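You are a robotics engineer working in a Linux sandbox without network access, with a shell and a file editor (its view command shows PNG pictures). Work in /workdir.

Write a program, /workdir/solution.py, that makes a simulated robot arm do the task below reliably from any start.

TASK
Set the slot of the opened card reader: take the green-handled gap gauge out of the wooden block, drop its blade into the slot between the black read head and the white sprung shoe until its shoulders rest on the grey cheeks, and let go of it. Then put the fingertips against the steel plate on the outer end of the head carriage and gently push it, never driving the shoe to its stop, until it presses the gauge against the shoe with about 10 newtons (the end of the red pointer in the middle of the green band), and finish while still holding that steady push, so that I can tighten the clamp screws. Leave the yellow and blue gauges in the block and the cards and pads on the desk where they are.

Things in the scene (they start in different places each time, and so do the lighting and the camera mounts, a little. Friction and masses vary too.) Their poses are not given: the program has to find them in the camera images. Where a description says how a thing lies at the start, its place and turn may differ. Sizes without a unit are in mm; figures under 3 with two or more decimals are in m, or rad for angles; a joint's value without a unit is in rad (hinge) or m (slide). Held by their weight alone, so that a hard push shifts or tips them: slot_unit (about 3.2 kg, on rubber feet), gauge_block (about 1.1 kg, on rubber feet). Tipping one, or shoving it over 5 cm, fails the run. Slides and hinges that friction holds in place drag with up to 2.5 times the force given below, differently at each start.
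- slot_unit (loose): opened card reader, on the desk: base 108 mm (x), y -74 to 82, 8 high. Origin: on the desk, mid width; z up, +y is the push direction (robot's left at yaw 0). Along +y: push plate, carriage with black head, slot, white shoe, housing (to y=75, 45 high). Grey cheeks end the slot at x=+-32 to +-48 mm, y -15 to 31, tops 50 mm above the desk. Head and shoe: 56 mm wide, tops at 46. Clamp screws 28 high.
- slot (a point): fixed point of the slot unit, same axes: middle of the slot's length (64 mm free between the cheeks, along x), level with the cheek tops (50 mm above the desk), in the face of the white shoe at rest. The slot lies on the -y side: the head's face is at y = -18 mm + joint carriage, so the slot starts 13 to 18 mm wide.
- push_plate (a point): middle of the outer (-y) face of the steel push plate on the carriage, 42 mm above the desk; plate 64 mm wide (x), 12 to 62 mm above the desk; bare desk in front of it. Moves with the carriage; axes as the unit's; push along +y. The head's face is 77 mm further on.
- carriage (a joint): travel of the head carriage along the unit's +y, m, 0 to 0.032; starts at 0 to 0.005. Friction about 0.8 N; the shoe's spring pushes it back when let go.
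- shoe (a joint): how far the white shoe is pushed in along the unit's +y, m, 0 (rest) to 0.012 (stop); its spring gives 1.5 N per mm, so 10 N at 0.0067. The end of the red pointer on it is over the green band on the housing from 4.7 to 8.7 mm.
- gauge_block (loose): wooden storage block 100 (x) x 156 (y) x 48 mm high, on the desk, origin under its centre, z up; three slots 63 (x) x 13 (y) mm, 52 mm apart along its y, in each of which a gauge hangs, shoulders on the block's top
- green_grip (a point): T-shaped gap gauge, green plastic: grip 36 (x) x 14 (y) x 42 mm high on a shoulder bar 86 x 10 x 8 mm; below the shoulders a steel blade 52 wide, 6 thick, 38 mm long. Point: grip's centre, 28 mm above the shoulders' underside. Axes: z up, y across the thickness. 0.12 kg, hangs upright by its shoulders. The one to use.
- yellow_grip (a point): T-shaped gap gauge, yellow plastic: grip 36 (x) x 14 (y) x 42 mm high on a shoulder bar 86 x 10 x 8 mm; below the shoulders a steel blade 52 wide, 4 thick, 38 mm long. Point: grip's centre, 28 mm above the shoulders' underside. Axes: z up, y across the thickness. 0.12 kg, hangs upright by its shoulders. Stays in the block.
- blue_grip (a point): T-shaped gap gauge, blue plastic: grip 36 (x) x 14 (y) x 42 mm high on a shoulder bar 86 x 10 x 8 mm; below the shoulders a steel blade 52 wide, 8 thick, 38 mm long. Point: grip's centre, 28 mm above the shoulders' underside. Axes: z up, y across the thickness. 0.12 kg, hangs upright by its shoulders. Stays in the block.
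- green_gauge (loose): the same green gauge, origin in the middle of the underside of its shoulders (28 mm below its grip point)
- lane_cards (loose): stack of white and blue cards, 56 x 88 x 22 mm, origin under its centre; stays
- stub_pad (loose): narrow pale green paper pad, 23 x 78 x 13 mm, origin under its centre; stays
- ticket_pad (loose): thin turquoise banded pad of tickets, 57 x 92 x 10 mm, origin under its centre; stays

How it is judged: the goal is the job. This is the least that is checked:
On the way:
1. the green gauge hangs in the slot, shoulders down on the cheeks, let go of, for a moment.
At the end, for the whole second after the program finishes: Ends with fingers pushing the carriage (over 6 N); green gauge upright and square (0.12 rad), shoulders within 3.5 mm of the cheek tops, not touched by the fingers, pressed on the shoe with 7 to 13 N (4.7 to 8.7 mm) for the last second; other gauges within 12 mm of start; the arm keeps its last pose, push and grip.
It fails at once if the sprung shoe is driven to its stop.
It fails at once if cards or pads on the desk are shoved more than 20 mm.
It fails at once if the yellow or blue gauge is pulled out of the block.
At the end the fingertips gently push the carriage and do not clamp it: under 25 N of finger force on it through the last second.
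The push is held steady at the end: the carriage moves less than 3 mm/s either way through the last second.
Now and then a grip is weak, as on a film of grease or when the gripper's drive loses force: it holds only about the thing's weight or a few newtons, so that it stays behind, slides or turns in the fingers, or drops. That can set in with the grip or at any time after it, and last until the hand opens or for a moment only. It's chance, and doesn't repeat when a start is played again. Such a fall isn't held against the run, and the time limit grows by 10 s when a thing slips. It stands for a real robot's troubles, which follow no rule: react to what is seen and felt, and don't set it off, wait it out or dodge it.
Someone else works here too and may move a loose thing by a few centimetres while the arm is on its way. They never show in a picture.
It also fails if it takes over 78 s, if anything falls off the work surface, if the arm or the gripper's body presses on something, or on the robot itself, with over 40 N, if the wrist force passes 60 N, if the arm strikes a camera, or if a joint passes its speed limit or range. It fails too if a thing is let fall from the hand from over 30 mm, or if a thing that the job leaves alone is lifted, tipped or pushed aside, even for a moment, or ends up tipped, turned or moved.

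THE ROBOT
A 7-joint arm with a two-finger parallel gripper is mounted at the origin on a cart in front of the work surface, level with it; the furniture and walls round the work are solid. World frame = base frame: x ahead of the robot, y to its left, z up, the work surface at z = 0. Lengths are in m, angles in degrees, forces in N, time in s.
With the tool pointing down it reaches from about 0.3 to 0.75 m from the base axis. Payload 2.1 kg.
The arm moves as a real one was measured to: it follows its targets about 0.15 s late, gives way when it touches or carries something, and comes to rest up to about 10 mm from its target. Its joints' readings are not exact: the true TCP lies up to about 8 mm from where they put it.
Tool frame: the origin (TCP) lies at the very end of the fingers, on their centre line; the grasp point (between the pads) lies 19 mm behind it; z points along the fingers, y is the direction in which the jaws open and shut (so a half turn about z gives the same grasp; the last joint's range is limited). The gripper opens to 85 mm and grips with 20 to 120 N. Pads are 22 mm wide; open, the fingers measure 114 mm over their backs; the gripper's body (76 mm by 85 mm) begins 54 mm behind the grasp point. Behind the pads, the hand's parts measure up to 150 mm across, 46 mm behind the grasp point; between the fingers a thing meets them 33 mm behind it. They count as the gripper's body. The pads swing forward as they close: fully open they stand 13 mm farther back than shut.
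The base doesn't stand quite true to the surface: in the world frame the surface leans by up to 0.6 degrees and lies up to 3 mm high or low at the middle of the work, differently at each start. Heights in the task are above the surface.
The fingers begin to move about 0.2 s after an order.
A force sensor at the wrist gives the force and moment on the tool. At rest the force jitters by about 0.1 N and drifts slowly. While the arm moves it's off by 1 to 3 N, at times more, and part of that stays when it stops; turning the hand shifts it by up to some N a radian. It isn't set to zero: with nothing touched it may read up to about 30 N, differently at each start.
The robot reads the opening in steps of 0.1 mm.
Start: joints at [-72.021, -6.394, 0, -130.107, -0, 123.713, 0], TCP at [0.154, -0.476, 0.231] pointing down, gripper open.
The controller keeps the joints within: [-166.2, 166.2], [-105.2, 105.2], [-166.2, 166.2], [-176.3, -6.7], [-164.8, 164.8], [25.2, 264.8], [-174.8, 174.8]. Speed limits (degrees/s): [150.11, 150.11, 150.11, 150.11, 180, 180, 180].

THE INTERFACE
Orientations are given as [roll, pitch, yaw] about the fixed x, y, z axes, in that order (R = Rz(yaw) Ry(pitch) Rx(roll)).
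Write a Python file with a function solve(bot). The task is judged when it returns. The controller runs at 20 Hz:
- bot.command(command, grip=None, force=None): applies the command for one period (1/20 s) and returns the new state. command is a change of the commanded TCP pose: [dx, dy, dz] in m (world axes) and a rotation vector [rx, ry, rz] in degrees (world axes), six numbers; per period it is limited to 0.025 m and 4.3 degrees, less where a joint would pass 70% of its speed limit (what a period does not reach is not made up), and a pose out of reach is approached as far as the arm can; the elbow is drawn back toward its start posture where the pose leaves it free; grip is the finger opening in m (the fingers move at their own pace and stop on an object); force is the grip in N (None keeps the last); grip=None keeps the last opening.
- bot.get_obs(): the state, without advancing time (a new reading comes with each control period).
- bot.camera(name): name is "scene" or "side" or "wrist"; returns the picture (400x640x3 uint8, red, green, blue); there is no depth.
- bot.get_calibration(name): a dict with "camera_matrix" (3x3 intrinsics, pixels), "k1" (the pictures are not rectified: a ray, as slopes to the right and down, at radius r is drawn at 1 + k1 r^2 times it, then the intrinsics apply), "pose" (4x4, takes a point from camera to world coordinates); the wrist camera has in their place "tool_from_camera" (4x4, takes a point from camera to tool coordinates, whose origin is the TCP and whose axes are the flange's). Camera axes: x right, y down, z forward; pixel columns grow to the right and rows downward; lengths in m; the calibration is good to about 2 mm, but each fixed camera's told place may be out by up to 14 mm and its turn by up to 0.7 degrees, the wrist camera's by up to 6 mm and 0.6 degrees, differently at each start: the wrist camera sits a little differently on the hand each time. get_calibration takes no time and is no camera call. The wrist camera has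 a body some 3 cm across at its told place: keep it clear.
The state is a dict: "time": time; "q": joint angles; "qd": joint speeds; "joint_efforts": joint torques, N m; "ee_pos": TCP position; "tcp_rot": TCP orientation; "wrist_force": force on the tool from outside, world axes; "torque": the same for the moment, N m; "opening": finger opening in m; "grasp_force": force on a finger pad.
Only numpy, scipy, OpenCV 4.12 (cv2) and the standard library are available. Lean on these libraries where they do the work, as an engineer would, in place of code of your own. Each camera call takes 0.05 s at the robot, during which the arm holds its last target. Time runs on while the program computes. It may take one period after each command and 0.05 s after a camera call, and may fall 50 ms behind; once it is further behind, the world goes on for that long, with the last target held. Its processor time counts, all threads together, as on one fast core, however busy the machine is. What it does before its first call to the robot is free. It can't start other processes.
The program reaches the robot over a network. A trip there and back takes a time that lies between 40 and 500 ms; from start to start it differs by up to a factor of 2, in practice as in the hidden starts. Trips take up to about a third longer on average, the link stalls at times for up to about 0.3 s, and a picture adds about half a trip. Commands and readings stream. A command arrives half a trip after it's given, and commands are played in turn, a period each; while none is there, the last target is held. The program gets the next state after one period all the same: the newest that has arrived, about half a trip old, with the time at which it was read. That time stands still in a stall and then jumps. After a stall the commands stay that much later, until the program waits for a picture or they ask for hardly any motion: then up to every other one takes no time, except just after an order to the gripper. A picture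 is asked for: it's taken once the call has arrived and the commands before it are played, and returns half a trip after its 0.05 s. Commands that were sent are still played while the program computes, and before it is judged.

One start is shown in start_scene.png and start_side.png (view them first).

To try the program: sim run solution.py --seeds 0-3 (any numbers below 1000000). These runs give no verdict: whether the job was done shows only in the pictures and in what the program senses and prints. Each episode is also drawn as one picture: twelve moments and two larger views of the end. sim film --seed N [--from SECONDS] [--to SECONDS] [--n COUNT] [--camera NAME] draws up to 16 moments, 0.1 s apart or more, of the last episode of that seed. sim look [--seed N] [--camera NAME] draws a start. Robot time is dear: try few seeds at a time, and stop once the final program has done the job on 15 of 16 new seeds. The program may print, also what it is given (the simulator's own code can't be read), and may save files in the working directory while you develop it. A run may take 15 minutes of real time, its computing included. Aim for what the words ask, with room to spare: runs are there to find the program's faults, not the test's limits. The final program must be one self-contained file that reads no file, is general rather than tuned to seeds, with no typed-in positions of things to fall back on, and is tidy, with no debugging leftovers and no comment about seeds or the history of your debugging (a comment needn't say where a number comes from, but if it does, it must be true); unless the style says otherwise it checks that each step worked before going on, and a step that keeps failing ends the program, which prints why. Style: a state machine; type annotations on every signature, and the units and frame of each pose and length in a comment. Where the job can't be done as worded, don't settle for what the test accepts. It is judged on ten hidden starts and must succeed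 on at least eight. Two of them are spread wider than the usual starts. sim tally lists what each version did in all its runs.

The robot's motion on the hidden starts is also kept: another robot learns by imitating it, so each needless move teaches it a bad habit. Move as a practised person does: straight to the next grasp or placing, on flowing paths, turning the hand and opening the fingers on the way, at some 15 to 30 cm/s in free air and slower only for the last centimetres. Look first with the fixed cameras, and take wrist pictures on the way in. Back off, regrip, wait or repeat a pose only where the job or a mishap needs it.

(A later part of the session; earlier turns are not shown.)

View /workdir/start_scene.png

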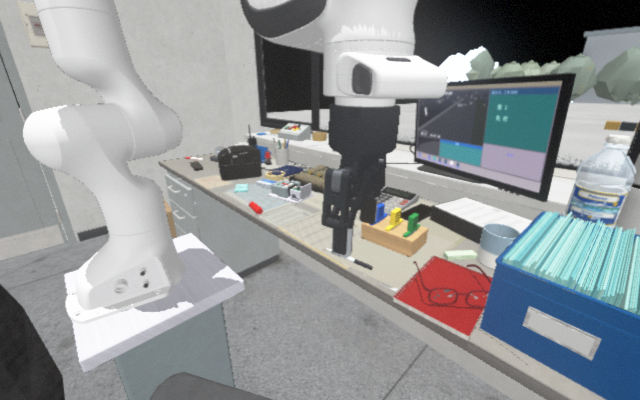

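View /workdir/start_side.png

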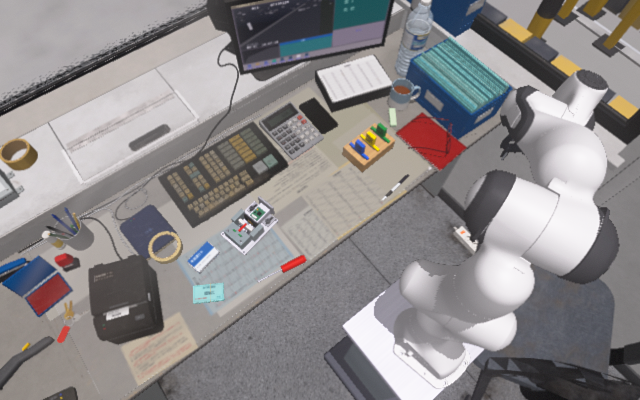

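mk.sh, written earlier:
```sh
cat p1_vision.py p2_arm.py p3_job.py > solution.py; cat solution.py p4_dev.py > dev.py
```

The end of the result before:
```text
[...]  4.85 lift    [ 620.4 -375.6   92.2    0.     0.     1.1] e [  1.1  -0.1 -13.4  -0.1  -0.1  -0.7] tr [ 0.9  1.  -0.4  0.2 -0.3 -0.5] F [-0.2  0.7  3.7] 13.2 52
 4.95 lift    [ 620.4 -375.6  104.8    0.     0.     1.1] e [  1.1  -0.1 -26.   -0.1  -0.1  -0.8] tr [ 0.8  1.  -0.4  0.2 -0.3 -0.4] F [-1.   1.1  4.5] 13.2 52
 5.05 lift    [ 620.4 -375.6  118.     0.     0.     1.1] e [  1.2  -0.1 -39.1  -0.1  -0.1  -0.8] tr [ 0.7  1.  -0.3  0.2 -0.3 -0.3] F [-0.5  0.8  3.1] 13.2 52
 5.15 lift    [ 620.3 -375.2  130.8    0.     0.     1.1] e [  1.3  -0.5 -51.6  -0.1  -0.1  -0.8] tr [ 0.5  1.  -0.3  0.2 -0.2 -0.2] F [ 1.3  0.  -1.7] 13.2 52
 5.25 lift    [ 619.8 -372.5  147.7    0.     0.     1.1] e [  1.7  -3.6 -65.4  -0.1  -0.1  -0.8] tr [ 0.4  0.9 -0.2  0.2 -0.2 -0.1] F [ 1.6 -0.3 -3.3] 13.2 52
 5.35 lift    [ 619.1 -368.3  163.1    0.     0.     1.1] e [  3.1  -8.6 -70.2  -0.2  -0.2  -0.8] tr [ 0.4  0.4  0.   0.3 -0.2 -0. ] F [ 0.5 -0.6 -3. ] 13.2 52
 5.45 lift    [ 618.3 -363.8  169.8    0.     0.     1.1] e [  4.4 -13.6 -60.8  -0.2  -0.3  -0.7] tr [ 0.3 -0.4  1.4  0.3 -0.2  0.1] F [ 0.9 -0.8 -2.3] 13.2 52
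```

```bash
cd /workdir; wc -l p*.py; cat p2_arm.py
```

```bash
cd /workdir; cat p3_job.py
```

```bash
cd /workdir; cat p1_vision.py
```

```bash
cd /workdir; cat p4_dev.py hook.py an.py mk.sh; sim tally | tail -40
```

```text
  467 p1_vision.py
  207 p2_arm.py
  524 p3_job.py
   36 p4_dev.py
 1234 total


# ---------------------------------------------------------------- the arm

PERIOD = 0.05
LAG = 0.19  # from a command being played to the arm being there
FLIP = make_pose(rpy=(np.pi, 0, 0))  # tool frame <-> hand frame
GRIP_FORCE = 50.0
WRIST_RANGE = np.radians(163)  # of the hand's yaw, either side of the arm's bearing
TURN_SPEEDS = np.radians([32, 32, 58])  # of roll, pitch and yaw, rad/s, mean over a leg
# A "place" is a hand pose as six numbers in the world frame: the TCP's x, y, z (m) and
# roll, pitch, yaw (rad). The hand frame is the tool frame turned over, so that its z
# points up and all three angles are zero with the fingers down and the jaws along y.
Leg = tuple[Array, float]  # a place, and the mean speed (m/s) on the way to it


def place_of(hand: Pose) -> Array:
    """The place for a hand pose (world frame), its yaw kept within the last joint's range."""
    roll, pitch, yaw = Rotation.from_matrix(hand[:3, :3]).as_euler("xyz")
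    bearing = np.arctan2(hand[1, 3], hand[0, 3])
    yaw = bearing + np.clip(wrap(yaw - bearing), -WRIST_RANGE, WRIST_RANGE)
    return np.r_[hand[:3, 3], roll, pitch, yaw]


def pose_of(place: Array) -> Pose:
    return make_pose(place[:3], place[3:])


def raised(place: Array, height: float) -> Array:
    """`place` moved up by `height` (m, world frame)."""
    return place + (0, 0, height, 0, 0, 0)


def backed(place: Array, distance: float) -> Array:
    """`place` drawn back by `distance` (m) along the fingers."""
    return place + np.r_[pose_of(place)[:3, 2] * distance, 0, 0, 0]


def short_of(place: Array, other: Array, distance: float) -> Array:
    """`place` moved level toward `other` by at most `distance` (m, world frame)."""
    way = (other - place) * (1, 1, 0, 0, 0, 0)
    return place + way * min(1.0, distance / (np.linalg.norm(way) + 1e-9))


def difference(target: Pose, actual: Pose) -> Array:
    """Shift (m) and rotation vector (rad) from `actual` to `target`, world axes."""
    turn = Rotation.from_matrix(target[:3, :3] @ actual[:3, :3].T).as_rotvec()
    return np.r_[target[:3, 3] - actual[:3, 3], turn]


class Arm:
    """Follows smooth paths, and trims its commands to cancel the joints' friction and give."""

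    def __init__(self, bot: Any) -> None:
        self.bot = bot
        self.calibration = {name: bot.get_calibration(name) for name in ("side", "wrist")}
        self.mount = np.asarray(self.calibration["wrist"]["tool_from_camera"], float)  # tool frame
        self.state = bot.get_obs()
        self.commanded = self.hand  # the pose last sent, world frame
        self.place = place_of(self.hand)  # where the path is now
        self.velocity = np.zeros(6)  # of `place`, per second
        self.trim = np.zeros(6)  # added to the path: m and rad, world axes
        self.nudge = np.zeros(6)  # the proportional part of the correction, likewise
        self.rising = 0.0  # -1 to 1: whether the path last went down or up
        self.clock = float(self.state["time"])  # the readings' time, run on through stalls
        self.stalled = False  # no new reading came in the last period
        self.backlog = 0.0  # how much later commands are played since a stall, s
        self.trail = [(self.clock, self.place)]
        self.forces = [self.state["wrist_force"]]
        self.trips: list[float] = []  # round trips over the network, s
        self.grip: Optional[float] = None  # ordered opening, m

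    @property
    def hand(self) -> Pose:
        """The hand's measured pose, world frame."""
        return make_pose(self.state["ee_pos"], np.radians(self.state["tcp_rot"])) @ FLIP

    @property
    def opening(self) -> float:
        return float(self.state["opening"])

    @property
    def trip(self) -> float:
        """The usual time (s) of a round trip over the network."""
        return float(np.percentile(self.trips, 30)) if self.trips else 0.0

    def force(self, periods: int = 2) -> Array:
        """The wrist force (N, world axes, not zeroed), averaged over the last periods."""
        return np.mean(self.forces[-periods:], axis=0)

    def send(self, target: Pose) -> None:
        """Command a hand pose (world frame) for one period, within the controller's limits."""
        step = difference(target, self.commanded)
        step[:3] *= min(1.0, 0.024 / (np.linalg.norm(step[:3]) + 1e-12))
        step[3:] *= min(1.0, np.radians(4.2) / (np.linalg.norm(step[3:]) + 1e-12))
        self.commanded = self.displaced(self.commanded, step)
        before = self.state["time"]
        self.state = self.bot.command(np.r_[step[:3], np.degrees(step[3:])], self.grip, GRIP_FORCE)
        self.stalled = self.state["time"] <= before
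        self.clock = self.clock + PERIOD if self.stalled else max(self.clock, self.state["time"])
        if self.stalled:
            self.backlog += PERIOD
        elif np.abs(step).max() < 0.2 * MM:
            self.backlog = max(0.0, self.backlog - PERIOD / 2)
        self.forces.append(self.state["wrist_force"])

    @staticmethod
    def displaced(pose: Pose, step: Array) -> Pose:
        """`pose` after a shift (m) and a turn about its origin (rad), world axes."""
        moved = pose.copy()
        moved[:3, :3] = Rotation.from_rotvec(step[3:]).as_matrix() @ pose[:3, :3]
        moved[:3, 3] += step[:3]
        return moved

    def tracking_error(self) -> Array:
        """From the hand to where the path should have brought it by now (m, rad, world axes)."""
        times, places = zip(*self.trail[-30:])
        due = self.state["time"] - LAG - self.trip - self.backlog
        place = np.array([np.interp(due, times, column) for column in np.transpose(places)])
        return difference(pose_of(place), self.hand)

    def track(self, place: Array) -> None:
        """Go on to the next place of a path: one period."""
        self.velocity = (place - self.place) / PERIOD
        self.place = place
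        self.trail.append((self.clock, place))
        if not self.stalled:
            error = self.tracking_error()
            for part, slow in ((slice(0, 3), 0.04), (slice(3, 6), 0.15)):  # m/s, rad/s
                # At speed, an error along the path is only a matter of timing.
                rate = self.velocity[part]
                error[part] -= rate * (error[part] @ rate) / (rate @ rate + slow ** 2)
            error /= (1 + (np.linalg.norm(self.velocity[:3]) / 0.2) ** 2) * (1 + self.backlog / LAG)
            self.trim += 2.8 * PERIOD * error
            self.nudge = 0.3 * error
        # Friction in the pitch joints swings the hand outward as it rises, inward as it sinks.
        self.rising = float(np.clip(self.rising + self.velocity[2] * PERIOD / (4 * MM), -1, 1))
        outward = np.r_[place[:2], 0] / np.linalg.norm(place[:2])
        swing = np.r_[4.5 * MM * outward, np.radians(0.9) * np.cross(outward, UP)]
        self.send(self.displaced(pose_of(place), self.trim + self.nudge - self.rising * swing))

    def follow(self, legs: Sequence[Leg], until: Optional[Callable[[], bool]] = None,
               onward: Optional[Leg] = None) -> bool:
        """Flow through the legs' places. Ends at rest, or on the move if an `onward` leg is
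        to come. Leaves the path early once `until` holds, and returns whether it did."""
        planned = [*legs, onward] if onward else legs
        places = np.array([self.place] + [place for place, _ in planned])
        steps = np.diff(places, axis=0)
        spans = np.maximum(np.linalg.norm(steps[:, :3], axis=1) / [speed for _, speed in planned],
                           np.linalg.norm(steps[:, 3:] / TURN_SPEEDS, axis=1))
        periods = np.r_[0, np.cumsum(np.maximum(np.ceil(spans / PERIOD), 3))].astype(int)
        times = periods * PERIOD
        rates = PchipInterpolator(times, places)(times, 1)
        rates[0], rates[-1] = self.velocity, 0
        path = CubicHermiteSpline(times, places, rates)
        for period in range(1, periods[len(legs)] + 1):
            self.track(path(period * PERIOD))
            if until is not None and until():
                return True
        self.velocity = rates[len(legs)]
        return False

    def wait(self, longest: float, until: Callable[[], bool]) -> bool:
        """Keep the current place until `until` holds; False if it didn't in `longest` s."""
        for _ in range(round(longest / PERIOD)):
            if until():
                return True
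            self.track(self.place)
        return until()

    def shift(self, velocity: Array) -> None:
        """Move the command at a velocity (m/s, world axes) for one period, without trimming:
        against something, the arm then acts as a spring."""
        self.send(self.displaced(self.commanded, np.r_[velocity * PERIOD, 0, 0, 0]))

    def stop_here(self) -> None:
        """Give up the rest of the path and stay where the hand is."""
        self.place, self.velocity = place_of(self.hand), np.zeros(6)
        self.trail = [(self.clock, self.place)]

    def expose(self, name: str) -> tuple[Array, Pose]:
        """A camera's image, and the hand's pose (world frame) when it was taken. A picture
        held up on the link while the hand moved can't be placed, and is taken again."""
        for _ in range(3):
            before, first = self.state["time"], self.hand
            image = self.bot.camera(name)
            self.state = self.bot.get_obs()
            self.clock, self.stalled, self.backlog = self.state["time"], False, 0.0
            self.trail.append((max(self.clock - PERIOD, self.trail[-1][0]), self.place))
            spent, moved = max(self.clock - before, PERIOD), difference(self.hand, first)
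            trip = (spent - PERIOD) / 1.5
            prompt = abs(trip - self.trip) < 0.03 + 0.3 * self.trip
            self.trips.append(trip)
            if prompt or np.linalg.norm(moved[:3]) < 4 * MM:
                break
        return image, self.displaced(first, moved * trip / spent)  # one trip after `before`

    def side_picture(self) -> Picture:
        calibration = self.calibration["side"]
        return Picture(self.expose("side")[0], calibration, np.asarray(calibration["pose"], float))

    def wrist_picture(self) -> tuple[Picture, Pose]:
        """A wrist picture, and the hand's pose (world frame) when it was taken."""
        image, hand = self.expose("wrist")
        picture = Picture(image, self.calibration["wrist"], hand @ FLIP @ self.mount)
        picture.obstacles.append((finger_model(self.opening), hand @ FLIP))
        return picture, hand
```

```text


# ---------------------------------------------------------------- the job

FAST, BRISK, SLOW, CREEP = 0.24, 0.14, 0.06, 0.02  # m/s
JAW_PLAY = 18 * MM  # opening beyond the grip's size; still fits between neighbouring gauges
PINCH_HEIGHT = 22 * MM  # of the TCP, gauge frame: keeps the knuckles above the neighbours
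FALLEN_LEAN = np.radians(40)  # of the gauge from the vertical: beyond it, it lies
SCOOP_LEAN = np.radians(38)  # of the hand from the vertical when it takes a fallen gauge
CLEAR_HEIGHT = 110 * MM  # world frame, z: just over the tops of the gauges in the block
SEARCH_HEIGHT = 0.21  # of the TCP, world frame
PUSH_HEIGHT = 40 * MM  # of the TCP, reader frame
PUSH_LEAN = np.radians(8)  # brings the fingertips to the plate ahead of the knuckles
TIP_REACH = 11 * MM  # from the TCP to the side of the fingertips that pushes
SHOE_TARGET = 6.7 * MM  # shoe travel with the pointer in the middle of the green band
SHOE_SPRING = 1500.0  # N/m
USUAL_DRAG = 1.8  # N of the push lost to the carriage's and the gauge's friction
MAX_TRIES = 5
HALF_TURN = make_pose(rpy=(0, 0, np.pi))  # the gauge looks the same after it
# Ways the gauge may stand or lie (world frame; x and y left open).
HANGING = [make_pose((0, 0, BLOCK_HEIGHT), (0, 0, yaw)) for yaw in np.radians(np.arange(-90, 90, 7.5))]
FALLEN = [make_pose((0, 0, height), (np.radians(roll), 0, yaw))
          for height, roll in ((7 * MM, 85), (58 * MM, 85), (35 * MM, 50), (75 * MM, 50))
          for yaw in np.radians(np.arange(0, 360, 10))]


class State(Enum):
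    LOOK = auto()
    REACH = auto()
    GRASP = auto()
    LIFT = auto()
    LAY_ASIDE = auto()
    CARRY = auto()
    INSERT = auto()
    RELEASE = auto()
    GO_TO_PLATE = auto()
    PUSH = auto()
    SEARCH = auto()
    DONE = auto()


class GiveUp(Exception):
    """A step keeps failing, or can't be done."""


def side_pinch(gauge: Pose, lean: float) -> Pose:
    """The hand in the frame of a fallen gauge (whose pose is in the world frame), jaws across
    its width, leaning from the vertical toward the grip's end by `lean` (rad)."""
    return make_pose((0, -1 * MM, PINCH_HEIGHT), (0, lean - lean_of(gauge), -np.pi / 2))


def has_room(hand: Pose, clutter: Array) -> bool:
    """Whether the hand can come in to a pose past the clutter (both world frame)."""
    points = apply(inverse(hand @ FLIP), clutter[clutter[:, 2] > hand[2, 3] + 5 * MM])
    return not any(HAND_ROOM.holds(points + (0, 0, back), margin=2 * MM) for back in (0, 0.03, 0.06))


class Job:
    """The state machine: each state's method does one step and returns the next state."""

    def __init__(self, bot: Any) -> None:
        self.arm = Arm(bot)
        self.gauge = np.eye(4)  # world frame, where it was last seen out of the hand
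        self.pinch = np.eye(4)  # the hand in the gauge frame, as the grasp is planned
        self.width = GRIP_THICKNESS  # of the gauge between the pads in that grasp, m
        self.held = False
        self.in_hand = np.eye(4)  # the gauge in the hand frame, while it is held
        self.slot_index = 0  # the gauge's slot in the block: -1, 0 or 1 along y
        self.block = np.eye(4)  # world frame
        self.hemmed_in = False  # the gauge lies where it can't be taken so as to stand it up
        self.reader = np.eye(4)  # world frame
        self.carriage = 2.5 * MM  # its travel
        self.missing: set[str] = set()  # the things whose poses aren't known
        self.failures: dict[str, int] = {}

    def run(self) -> None:
        state = State.LOOK
        while state is not State.DONE:
            state = getattr(self, state.name.lower())()

    def retry(self, reason: str, state: State) -> State:
        """Note a failed step and go on with `state`, unless it has failed too often."""
        self.failures[reason] = self.failures.get(reason, 0) + 1
        if self.failures[reason] >= MAX_TRIES:
            raise GiveUp(f"{reason}, {MAX_TRIES} times")
        print(f"{self.arm.clock:.1f} s: {reason}")
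        return state

    def lost(self, thing: str, reason: str) -> State:
        self.missing.add(thing)
        return self.retry(reason, State.SEARCH)

    def dropped(self) -> bool:
        """Whether the fingers have closed past the gauge they were holding."""
        return self.held and self.arm.opening < 0.6 * self.width

    def grip_is_weak(self) -> bool:
        return self.arm.state["grasp_force"] < GRIP_FORCE / 3

    def lost_from_hand(self) -> State:
        self.held = False
        return self.lost("gauge", "the gauge slipped out of the fingers")

    # ------------------------------------------------------------ seeing

    def see_gauge(self, picture: Picture, guess: Optional[Pose]) -> bool:
        """Update the loose gauge's pose from a guess (world frame)."""
        if guess is None:
            return False
        hanging = lean_of(guess) < 0.01
        fit = fit_model(picture, GAUGE, guess, (8, 8, 5, 0.7, 0.2, 8, 0, 0)) if hanging else None
        if fit is None or fit.support[Cue.GREEN] < 0.75:
            fit = fit_model(picture, GAUGE, guess, (10, 10, 10, 6, 6, 8, 0, 0), reaches=(16, 9, 5, 3, 2))
        if fit.support[Cue.GREEN] < 0.6:
            return False
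        self.note_gauge(fit.pose)
        picture.obstacles.append((GAUGE, fit.pose))
        return True

    def see_gauge_again(self) -> bool:
        """Look for the gauge near where it was; it may have been moved with its block."""
        picture, _ = self.arm.wrist_picture()
        stances = [make_pose(rpy=(0, 0, turn)) @ self.gauge for turn in np.radians(np.arange(-28, 29, 7))]
        return self.see_gauge(picture, spot_gauge(picture, stances)) or self.see_gauge(picture, self.gauge)

    def see_held_gauge(self, picture: Picture, hand: Pose) -> None:
        """Update where the gauge sits in the fingers: it may slide on the pads or turn between them."""
        def fit_from(guess: Pose, turn: float, reaches: Sequence[int]) -> Fit:
            axes = np.abs(self.in_hand[:3, :3].T)  # the spreads below are along the hand's axes
            spread = np.r_[axes @ (3, 1, 3), axes @ (0.5, turn, 0.5), 0, 0]
            return fit_model(picture, GAUGE, guess, spread, reaches=reaches)

        expected = hand @ self.in_hand
        fit = fit_from(expected, 3, (7, 3))
        change = difference(fit.pose, expected)
        if fit.support[Cue.GREEN] < 0.7 or np.linalg.norm(change[:3]) > 5 * MM or np.linalg.norm(change[3:]) > 0.07:
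            slips = [hand @ make_pose((0, 0, 0.012), (0, turn, 0)) @ make_pose((0, 0, -0.012 - slide)) @ self.in_hand
                     for turn in np.radians(np.arange(-40, 41, 8)) for slide in np.arange(-12, 25, 6) * MM]
            guess = spot_gauge(picture, slips)
            if guess is not None:
                guess[:3, 3] -= hand[:3, 1] * ((guess - expected)[:3, 3] @ hand[:3, 1])  # between the pads
                slipped = fit_from(guess, 8, (14, 8, 4, 3))
                if slipped.support[Cue.GREEN] > fit.support[Cue.GREEN] + 0.08:
                    fit = slipped
        else:  # a small turn is better known from the grasp than from this view
            fit = fit_from(expected, 0.05, (5, 2))
        if fit.support[Cue.GREEN] > 0.55:
            self.in_hand = inverse(hand) @ fit.pose
        picture.obstacles.append((GAUGE, hand @ self.in_hand))

    def see_reader(self, picture: Picture, swing: float = 30) -> bool:
        """Update the reader's pose; it may have been moved, and turned by `swing` degrees."""
        yaws = yaw_of(self.reader) + np.radians(np.arange(-swing, swing + 1, 2))
        for guess in (spot_reader(picture, yaws), self.reader):
            if guess is not None:
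                fit = fit_model(picture, READER, guess, (8, 8, 6, 1, 1, 5, 2, 0), (self.carriage, 0))
                if max(fit.support[Cue.RED], fit.support[Cue.GREEN]) > 0.6 and fit.support[Cue.GREY] > 0.45:
                    self.reader = levelled(fit.pose, CHEEK_HEIGHT)
                    self.carriage = float(np.clip(fit.joints[0], 0, FREE_TRAVEL))
                    return True
        return False

    def see_carriage(self, travel: float, leeway: float) -> bool:
        """From the pushing pose, update the reader's pose and the carriage's travel, given a
        guess of the travel (m) and how far off the reader's pose may be (mm)."""
        picture, _ = self.arm.wrist_picture()
        gauge_y = max((SHOE_FACE + HEAD_FACE) / 2, HEAD_FACE + travel + BLADE_THICKNESS / 2)  # reader frame
        picture.obstacles.append((GAUGE, self.reader @ make_pose((0, gauge_y, CHEEK_HEIGHT))))
        spread = (leeway, leeway, 3, 1, 1, 2, 6 / leeway, 0)
        fit = fit_model(picture, READER, self.reader, spread, (travel, 0), reaches=(12, 6))
        slide = slide_reader(picture, fit.pose, fit.joints)
        fit = fit_model(picture, READER, fit.pose @ make_pose((0, slide, 0)), (2, 2, 2, 1, 1, 1, 2, 0),
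                        fit.joints - (slide, 0), reaches=(3, 2))
        if fit.support[Cue.GREEN] < 0.6 or fit.support[Cue.GREY] < 0.4:
            return False
        self.reader, self.carriage = levelled(fit.pose, CHEEK_HEIGHT), float(fit.joints[0])
        return True

    # ------------------------------------------------------------ planning

    def note_gauge(self, gauge: Pose) -> None:
        """Keep the loose gauge's pose (world frame), turned to the side that a grasp suits."""
        if lean_of(gauge) < np.radians(5):
            gauge = levelled(gauge, PINCH_HEIGHT)
        suits = gauge[0, 0] > 0 if lean_of(gauge) < FALLEN_LEAN else gauge[2, 1] > 0
        self.gauge = gauge if suits else gauge @ HALF_TURN

    def clutter(self) -> Array:
        """Points (m, world frame) filling the reader, the block and the gauges left in it."""
        others = [(GAUGE, self.block @ make_pose((0, index * GAUGE_PITCH, BLOCK_HEIGHT)))
                  for index in (-1, 0, 1) if index != self.slot_index]
        return np.vstack([apply(pose, model.cloud())
                          for model, pose in [(READER, self.reader), (BLOCK, self.block), *others]])

    def plan_grasp(self) -> None:
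        """A standing gauge is taken across its thickness. A fallen one is taken across its
        width: with a leaning hand that can stand it up, or failing that, just to move it."""
        self.hemmed_in = False
        if lean_of(self.gauge) < FALLEN_LEAN:
            self.pinch, self.width = make_pose((0, 0, PINCH_HEIGHT)), GRIP_THICKNESS
            return
        self.width, clutter = GRIP_WIDTH, self.clutter()
        for lean in (SCOOP_LEAN, 0.0, -SCOOP_LEAN / 2):
            self.pinch, self.hemmed_in = side_pinch(self.gauge, lean), lean != SCOOP_LEAN
            if has_room(self.gauge @ self.pinch, clutter):
                return
        raise GiveUp("the gauge has fallen where the fingers can't get at it")

    def bare_spot(self) -> Pose:
        """A pose (world frame) on the desk between block and reader where the gauge can lie
        with room for the leaning hand."""
        middle, clutter = (self.block[:3, 3] + self.reader[:3, 3]) / 2, self.clutter()
        offsets = sorted(itertools.product((0, -0.05, 0.05, -0.1, 0.1), (0, -0.04, 0.04)), key=np.linalg.norm)
        for (dx, dy), yaw in itertools.product(offsets, np.radians([-30, -150, -60, -120, 0, 180, 40, 140])):
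            spot = make_pose((middle[0] + dx, middle[1] + dy, self.reader[2, 3] + 7 * MM), (np.radians(85), 0, yaw))
            if (not GAUGE.holds(apply(inverse(spot), clutter), margin=0.012)
                    and has_room(spot @ side_pinch(spot, SCOOP_LEAN), clutter)
                    and has_room(spot @ inverse(self.in_hand), clutter)):
                return spot
        raise GiveUp("there is no bare desk to lay the fallen gauge on")

    def grasp_place(self) -> Array:
        return place_of(self.gauge @ self.pinch)

    def seated(self) -> Pose:
        """The gauge's pose (world frame) on the cheeks, in the middle of the slot."""
        return self.reader @ make_pose((0, (SHOE_FACE + HEAD_FACE + self.carriage) / 2, CHEEK_HEIGHT))

    def is_seated(self) -> bool:
        offset = inverse(self.seated()) @ self.gauge
        return bool((np.abs(offset[:3, 3]) < (0.01, 0.009, 0.006)).all() and lean_of(offset) < 0.15)

    def slot_place(self) -> Array:
        """The hand when the gauge it holds is seated."""
        hand = self.seated() @ inverse(self.in_hand)
        if self.width == GRIP_WIDTH:  # the hand leans: away from the block if that is near
            leans_to_block = hand[:3, 2] @ self.reader[:3, 1] < 0
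            if leans_to_block == (np.linalg.norm(self.block[:3, 3] - hand[:3, 3]) < 0.35):
                hand = self.seated() @ HALF_TURN @ inverse(self.in_hand)
        return place_of(hand)

    def push_place(self, carriage: float) -> Array:
        """The hand with its fingertips on the plate at a carriage travel (m). It is turned so
        that its narrow side faces the plate and its camera looks down on the carriage."""
        tip = make_pose((0, PLATE_FACE + carriage - TIP_REACH, PUSH_HEIGHT), (0, PUSH_LEAN, -np.pi / 2))
        return place_of(self.reader @ tip)

    # ------------------------------------------------------------ states

    def look(self) -> State:
        """Find both things roughly from the fixed camera, and calibrate the wrist camera."""
        arm = self.arm
        picture = arm.side_picture()
        arm.mount = calibrate_mount(arm.expose("wrist")[0], arm.calibration["wrist"], arm.opening)
        in_block = spot_gauge_in_block(picture)
        reader = spot_reader(picture, np.radians(np.arange(-88, 89, 4)))
        if in_block is None:
            self.missing.add("gauge")
        else:
            self.gauge, self.slot_index = in_block
        if reader is None:
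            self.missing.add("reader")
        else:
            self.reader = reader
        return State.SEARCH if self.missing else State.REACH

    def reach(self) -> State:
        """Come in over the gauge, correcting the aim from wrist pictures on the way."""
        arm = self.arm
        self.plan_grasp()
        arm.grip = self.width + JAW_PLAY
        grasp = self.grasp_place()
        arm.follow([(short_of(backed(grasp, 0.12), arm.place, 0.015), FAST)], onward=(backed(grasp, 0.05), BRISK))
        self.see_gauge_again()
        for _ in range(MAX_TRIES):
            grasp = self.grasp_place()
            arm.follow([(backed(grasp, 0.05), 0.12)], onward=(grasp, SLOW))
            if not self.see_gauge_again():
                break
            if np.linalg.norm((self.grasp_place() - grasp)[:2]) < 8 * MM:
                return State.GRASP
        return self.lost("gauge", "the gauge isn't where it was")

    def grasp(self) -> State:
        """Lower the fingers round the grip and close them."""
        arm = self.arm
        grasp, rest = self.grasp_place(), arm.force()
        legs = [(backed(grasp, 0.03), 0.05)] if arm.place[2] > grasp[2] + 0.03 else []
        legs.append((grasp, SLOW))
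        if arm.follow(legs, lambda: arm.force()[2] - rest[2] > 7):
            arm.stop_here()
            if arm.place[2] - grasp[2] > 8 * MM:
                arm.follow([(backed(arm.place, 0.04), BRISK)])
                return self.retry("the fingers bumped into something", State.REACH)
            arm.follow([(raised(arm.place, 3 * MM), CREEP)])
        arm.grip = 0.0
        arm.wait(1.0, lambda: arm.opening < self.width + 3 * MM and not self.grip_is_weak())
        if abs(arm.opening - self.width) > 4 * MM:
            return self.lost("gauge", "the fingers missed the grip")
        if self.grip_is_weak():
            self.open_fingers()
            return self.retry("the grip is weak", State.GRASP)
        miss = inverse(arm.hand) @ self.gauge @ self.pinch  # hand frame; the pads centre and square it
        turn = np.arctan2(miss[0, 2], miss[2, 2])
        self.in_hand = make_pose((miss[0, 3], 0, miss[2, 3]), (0, turn, 0)) @ inverse(self.pinch)
        self.held = True
        if not self.block[:3, 3].any():  # the first grasp is in the block
            self.block = self.gauge @ make_pose((0, -self.slot_index * GAUGE_PITCH, -BLOCK_HEIGHT))
        return State.LIFT

    def open_fingers(self) -> None:
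        self.arm.grip = self.width + JAW_PLAY
        if not self.arm.wait(2.0, lambda: self.arm.opening > self.width + 6 * MM):
            raise GiveUp("the fingers don't open")
        self.held = False

    def carry_height(self) -> float:
        """Height of the TCP (m, world frame) at which the held gauge clears everything."""
        return CLEAR_HEIGHT + BLADE_LENGTH + inverse(self.in_hand)[2, 3]

    def lift(self) -> State:
        """Draw the gauge straight out; if the grip gives, set it back and grip again."""
        arm = self.arm
        start, slot = arm.place, self.slot_place()
        out = backed(start, 0.045) if self.width == GRIP_THICKNESS else raised(start, 0.045)
        top = short_of(raised(out, max(0.02, self.carry_height() - out[2])), slot, 0.012)
        if not arm.follow([(out, 0.1), (top, BRISK)], self.grip_is_weak, onward=(short_of(top, slot, 0.05), SLOW)):
            self.see_held_gauge(*arm.wrist_picture())
            return State.LAY_ASIDE if self.hemmed_in else State.CARRY
        self.set_down(([(out, 0.1)] if arm.place[2] > out[2] else []) + [(start, 0.05)])
        if self.dropped():
            return self.lost_from_hand()
        self.open_fingers()
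        if abs(arm.hand[2, 3] - start[2]) < 10 * MM:
            return self.retry("the grip is weak", State.GRASP)
        return self.lost("gauge", "the grip is weak")

    def set_down(self, legs: Sequence[Leg]) -> None:
        """Lower the held gauge along the legs, stopping early if it lands or is lost."""
        arm, rest = self.arm, self.arm.force(6)
        if arm.follow(legs, lambda: self.dropped() or arm.force()[2] - rest[2] > 6):
            arm.stop_here()

    def lay_aside(self) -> State:
        """Lay a gauge that fell among other things on bare desk, to take it up again there."""
        arm = self.arm
        place = place_of(self.bare_spot() @ inverse(self.in_hand))
        arm.follow([(raised(place, arm.place[2] - place[2]), BRISK), (raised(place, 0.03), BRISK)],
                   self.dropped, onward=(place, CREEP))
        self.set_down([(raised(place, -5 * MM), 0.03)])
        self.open_fingers()
        return self.lost("gauge", "the gauge had to be moved clear")

    def carry(self) -> State:
        """Bring the blade over the slot, seeing gauge and reader together on the way in."""
        arm = self.arm
        slot = self.slot_place()
        if np.linalg.norm((arm.place - slot)[:2]) > 0.02:
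            above = short_of(raised(slot, self.carry_height() - slot[2]), arm.place, 0.02)
            arm.follow([(above, FAST)], self.dropped, onward=(raised(slot, 0.055), 0.1))
        for attempt in range(MAX_TRIES):
            if self.dropped():
                return self.lost_from_hand()
            picture, hand = arm.wrist_picture()
            if self.dropped():
                return self.lost_from_hand()
            self.see_held_gauge(picture, hand)
            if not self.see_reader(picture) and attempt > 0:
                return self.lost("reader", "the reader isn't where it was")
            before, slot = slot, self.slot_place()
            if attempt > 0 and np.linalg.norm((slot - before)[:3]) < 6 * MM:
                return State.INSERT
            arm.follow([(raised(slot, 0.055), 0.08)], self.dropped, onward=(slot, 0.04))
        return self.retry("the slot keeps moving in the pictures", State.CARRY)

    def insert(self) -> State:
        """Lower the blade into the slot until the shoulders are felt to land."""
        arm, reason = self.arm, "the blade missed the slot"
        aside = (0, 0, 3.5, -3.5, 0)[self.failures.get(reason, 0)] * MM  # across the slot, after a miss
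        slot, rest = self.slot_place() + np.r_[self.reader[:3, 1] * aside, 0, 0, 0], arm.force(4)

        def touching() -> bool:
            return self.dropped() or arm.force()[2] - rest[2] > 3.5

        def aligned() -> bool:
            off = (arm.hand[:2, 3] - slot[:2]) @ self.reader[:2, :2]  # m, reader frame
            return self.dropped() or bool((np.abs(off) < (3.5 * MM, 2 * MM)).all())

        arm.follow([(raised(slot, 0.04), 0.04)], touching, onward=(slot, 0.04))
        arm.wait(1.5, aligned)
        rest = arm.force(3)
        legs = [(raised(slot, 0.028), 0.04), (raised(slot, 0.008), SLOW), (raised(slot, -0.008), CREEP)]
        if not arm.follow(legs, touching):
            arm.wait(0.4, touching)
        arm.stop_here()
        if self.dropped():
            return self.lost_from_hand()
        if arm.place[2] - slot[2] > 9 * MM:  # stopped short: on the rim, or slid in the fingers
            self.see_held_gauge(*arm.wrist_picture())
            if arm.place[2] - self.slot_place()[2] > 12 * MM:
                arm.follow([(raised(self.slot_place(), 0.06), SLOW)], self.dropped)
                return self.retry(reason, State.CARRY)
        return State.RELEASE

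    def release(self) -> State:
        """Let go, rise clear of the grip, and check that the gauge hangs in the slot."""
        arm = self.arm
        self.open_fingers()
        clear = raised(arm.place, self.seated()[2, 3] + GAUGE_TOP + 0.016 - arm.place[2])
        arm.follow([(clear, 0.1)], onward=(short_of(raised(clear, 0.004), self.push_place(0), 0.04), SLOW))
        picture, _ = arm.wrist_picture()
        if not (self.see_gauge(picture, self.seated()) and self.see_reader(picture) and self.is_seated()):
            self.missing.add("reader")
            return self.lost("gauge", "the gauge isn't seen seated")
        return State.GO_TO_PLATE

    def go_to_plate(self) -> State:
        """Shut the fingers and turn the hand on the way down to the front of the plate."""
        arm = self.arm
        arm.grip = 0.0
        front = self.push_place(self.carriage - 0.012)
        over = raised(front, 0.045)
        halfway = (arm.place + over) / 2
        halfway[2] = max(halfway[2], self.seated()[2, 3] + GAUGE_TOP + 0.018)
        arm.follow([(halfway, BRISK), (over, BRISK)], onward=(front, SLOW))
        if not self.see_carriage(self.carriage, leeway=8):
            self.missing.add("gauge")
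            return self.lost("reader", "the reader isn't where it was")
        front, rest = self.push_place(self.carriage - 0.009), arm.force()
        if arm.follow([(raised(front, 0.025), SLOW), (front, SLOW)], lambda: arm.force()[2] - rest[2] > 7,
                      onward=(self.push_place(self.carriage), CREEP)):
            arm.stop_here()
            self.missing.add("gauge")
            return self.lost("reader", "the fingers bumped into something by the plate")
        return State.PUSH

    def push(self) -> State:
        """Press by feel to about the wanted force, then set it by the carriage's travel as seen."""
        arm, axis = self.arm, self.reader[:3, 1]
        arm.follow([(self.push_place(self.carriage - 0.003), CREEP)], onward=(self.push_place(FREE_TRAVEL), CREEP))
        rest = arm.force(4)
        arm.follow([(self.push_place(FREE_TRAVEL), CREEP)], lambda: (rest - arm.force()) @ axis > 6,
                   onward=(self.push_place(FREE_TRAVEL + SHOE_TARGET), CREEP))
        wanted = SHOE_SPRING * SHOE_TARGET
        goal = wanted + USUAL_DRAG
        for _ in range(MAX_TRIES):
            self.press(goal, rest)
            load = self.steady_load(rest)
            if not self.see_carriage(self.felt_travel(), leeway=2):
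                print(f"Holding {load:.1f} N by feel alone: the carriage can't be made out.")
                return State.DONE
            shoe = self.carriage - FREE_TRAVEL
            if -0.7 * MM < shoe - SHOE_TARGET < 1.0 * MM:
                print(f"Holding: shoe in by {shoe / MM:.1f} mm ({SHOE_SPRING * shoe:.1f} N), push {load:.1f} N.")
                return State.DONE
            drag = np.clip(abs(load - SHOE_SPRING * shoe), 0.5, 5)  # it opposes the next move too
            goal = wanted + np.sign(SHOE_TARGET - shoe) * drag
        raise GiveUp("the push won't settle in the middle of the green band")

    def felt_travel(self) -> float:
        """The carriage's travel (m) going by the arm's own readings."""
        return float((self.arm.hand[:3, 3] - self.push_place(0)[:3]) @ self.reader[:3, 1])

    def press(self, goal: float, rest: Array) -> None:
        """Bring the push on the plate to `goal` (N over the free reading `rest`, world axes),
        giving way to sideways forces."""
        arm, axis = self.arm, self.reader[:3, 1]
        sense = np.sign(goal - (rest - arm.force()) @ axis)
        for _ in range(round(5 / PERIOD)):
            force = arm.force() - rest
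            load = float(-force @ axis)
            if (goal - load) * sense < 0.5:
                return
            if self.felt_travel() > FREE_TRAVEL + 12 * MM:
                break
            speed = sense * np.clip(abs(goal - load) * 3.5 * MM, 4.5 * MM, CREEP)
            velocity = speed * axis + 2 * MM * (force + load * axis)
            arm.shift(np.zeros(3) if arm.stalled else velocity / (1 + arm.backlog / LAG))
        raise GiveUp("the carriage doesn't push back as it should")

    def steady_load(self, rest: Array) -> float:
        """Hold the command until the hand is still; the push (N over `rest`) it then gives."""
        arm, seen = self.arm, []
        for _ in range(round(3 / PERIOD)):
            arm.shift(np.zeros(3))
            if not arm.stalled:
                seen.append(self.felt_travel())
            if len(seen) >= 7 and np.ptp(seen[-6:]) < 0.25 * MM and arm.backlog == 0:
                return float((rest - arm.force(4)) @ self.reader[:3, 1])
        raise GiveUp("the push doesn't come to rest")

    def search(self) -> State:
        """Look down with the wrist camera for what is missing: from here, then across the desk."""
        arm = self.arm
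        if not self.held:
            arm.grip = max(self.width + JAW_PLAY, arm.opening)
        here = np.r_[arm.hand[:2, 3], SEARCH_HEIGHT, 0, 0, np.clip(arm.place[5], -0.5, 0.5)]
        sweep = [np.array([0.56 * np.cos(bearing), 0.56 * np.sin(bearing), SEARCH_HEIGHT + 0.03, 0, 0, 0])
                 for bearing in np.radians([-30, -10, 10, 30])]  # the arm's reach, world frame
        sweep.sort(key=lambda place: np.linalg.norm(place - here))
        rise = [(raised(arm.place, 0.13 - arm.place[2]), 0.1)] if arm.place[2] < 0.12 else []
        for place in ([here] if self.failures else []) + sweep:
            arm.follow(rise + [(place, 0.18)])
            rise = []
            picture, hand = arm.wrist_picture()
            if self.dropped():
                return self.lost_from_hand()
            if self.held:
                self.see_held_gauge(picture, hand)
            elif "gauge" in self.missing and any(self.see_gauge(picture, guess) for guess in (
                    spot_gauge(picture, HANGING + FALLEN), self.seated())):
                self.missing.discard("gauge")
            if self.see_reader(picture, swing=80):
                self.missing.discard("reader")
            if not self.missing:
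                return State.CARRY if self.held else State.GO_TO_PLATE if self.is_seated() else State.REACH
        raise GiveUp(f"can't find the {' or the '.join(sorted(self.missing))}")


def solve(bot: Any) -> None:
    try:
        Job(bot).run()
    except GiveUp as reason:
        print(f"Stopped: {reason}.")
```

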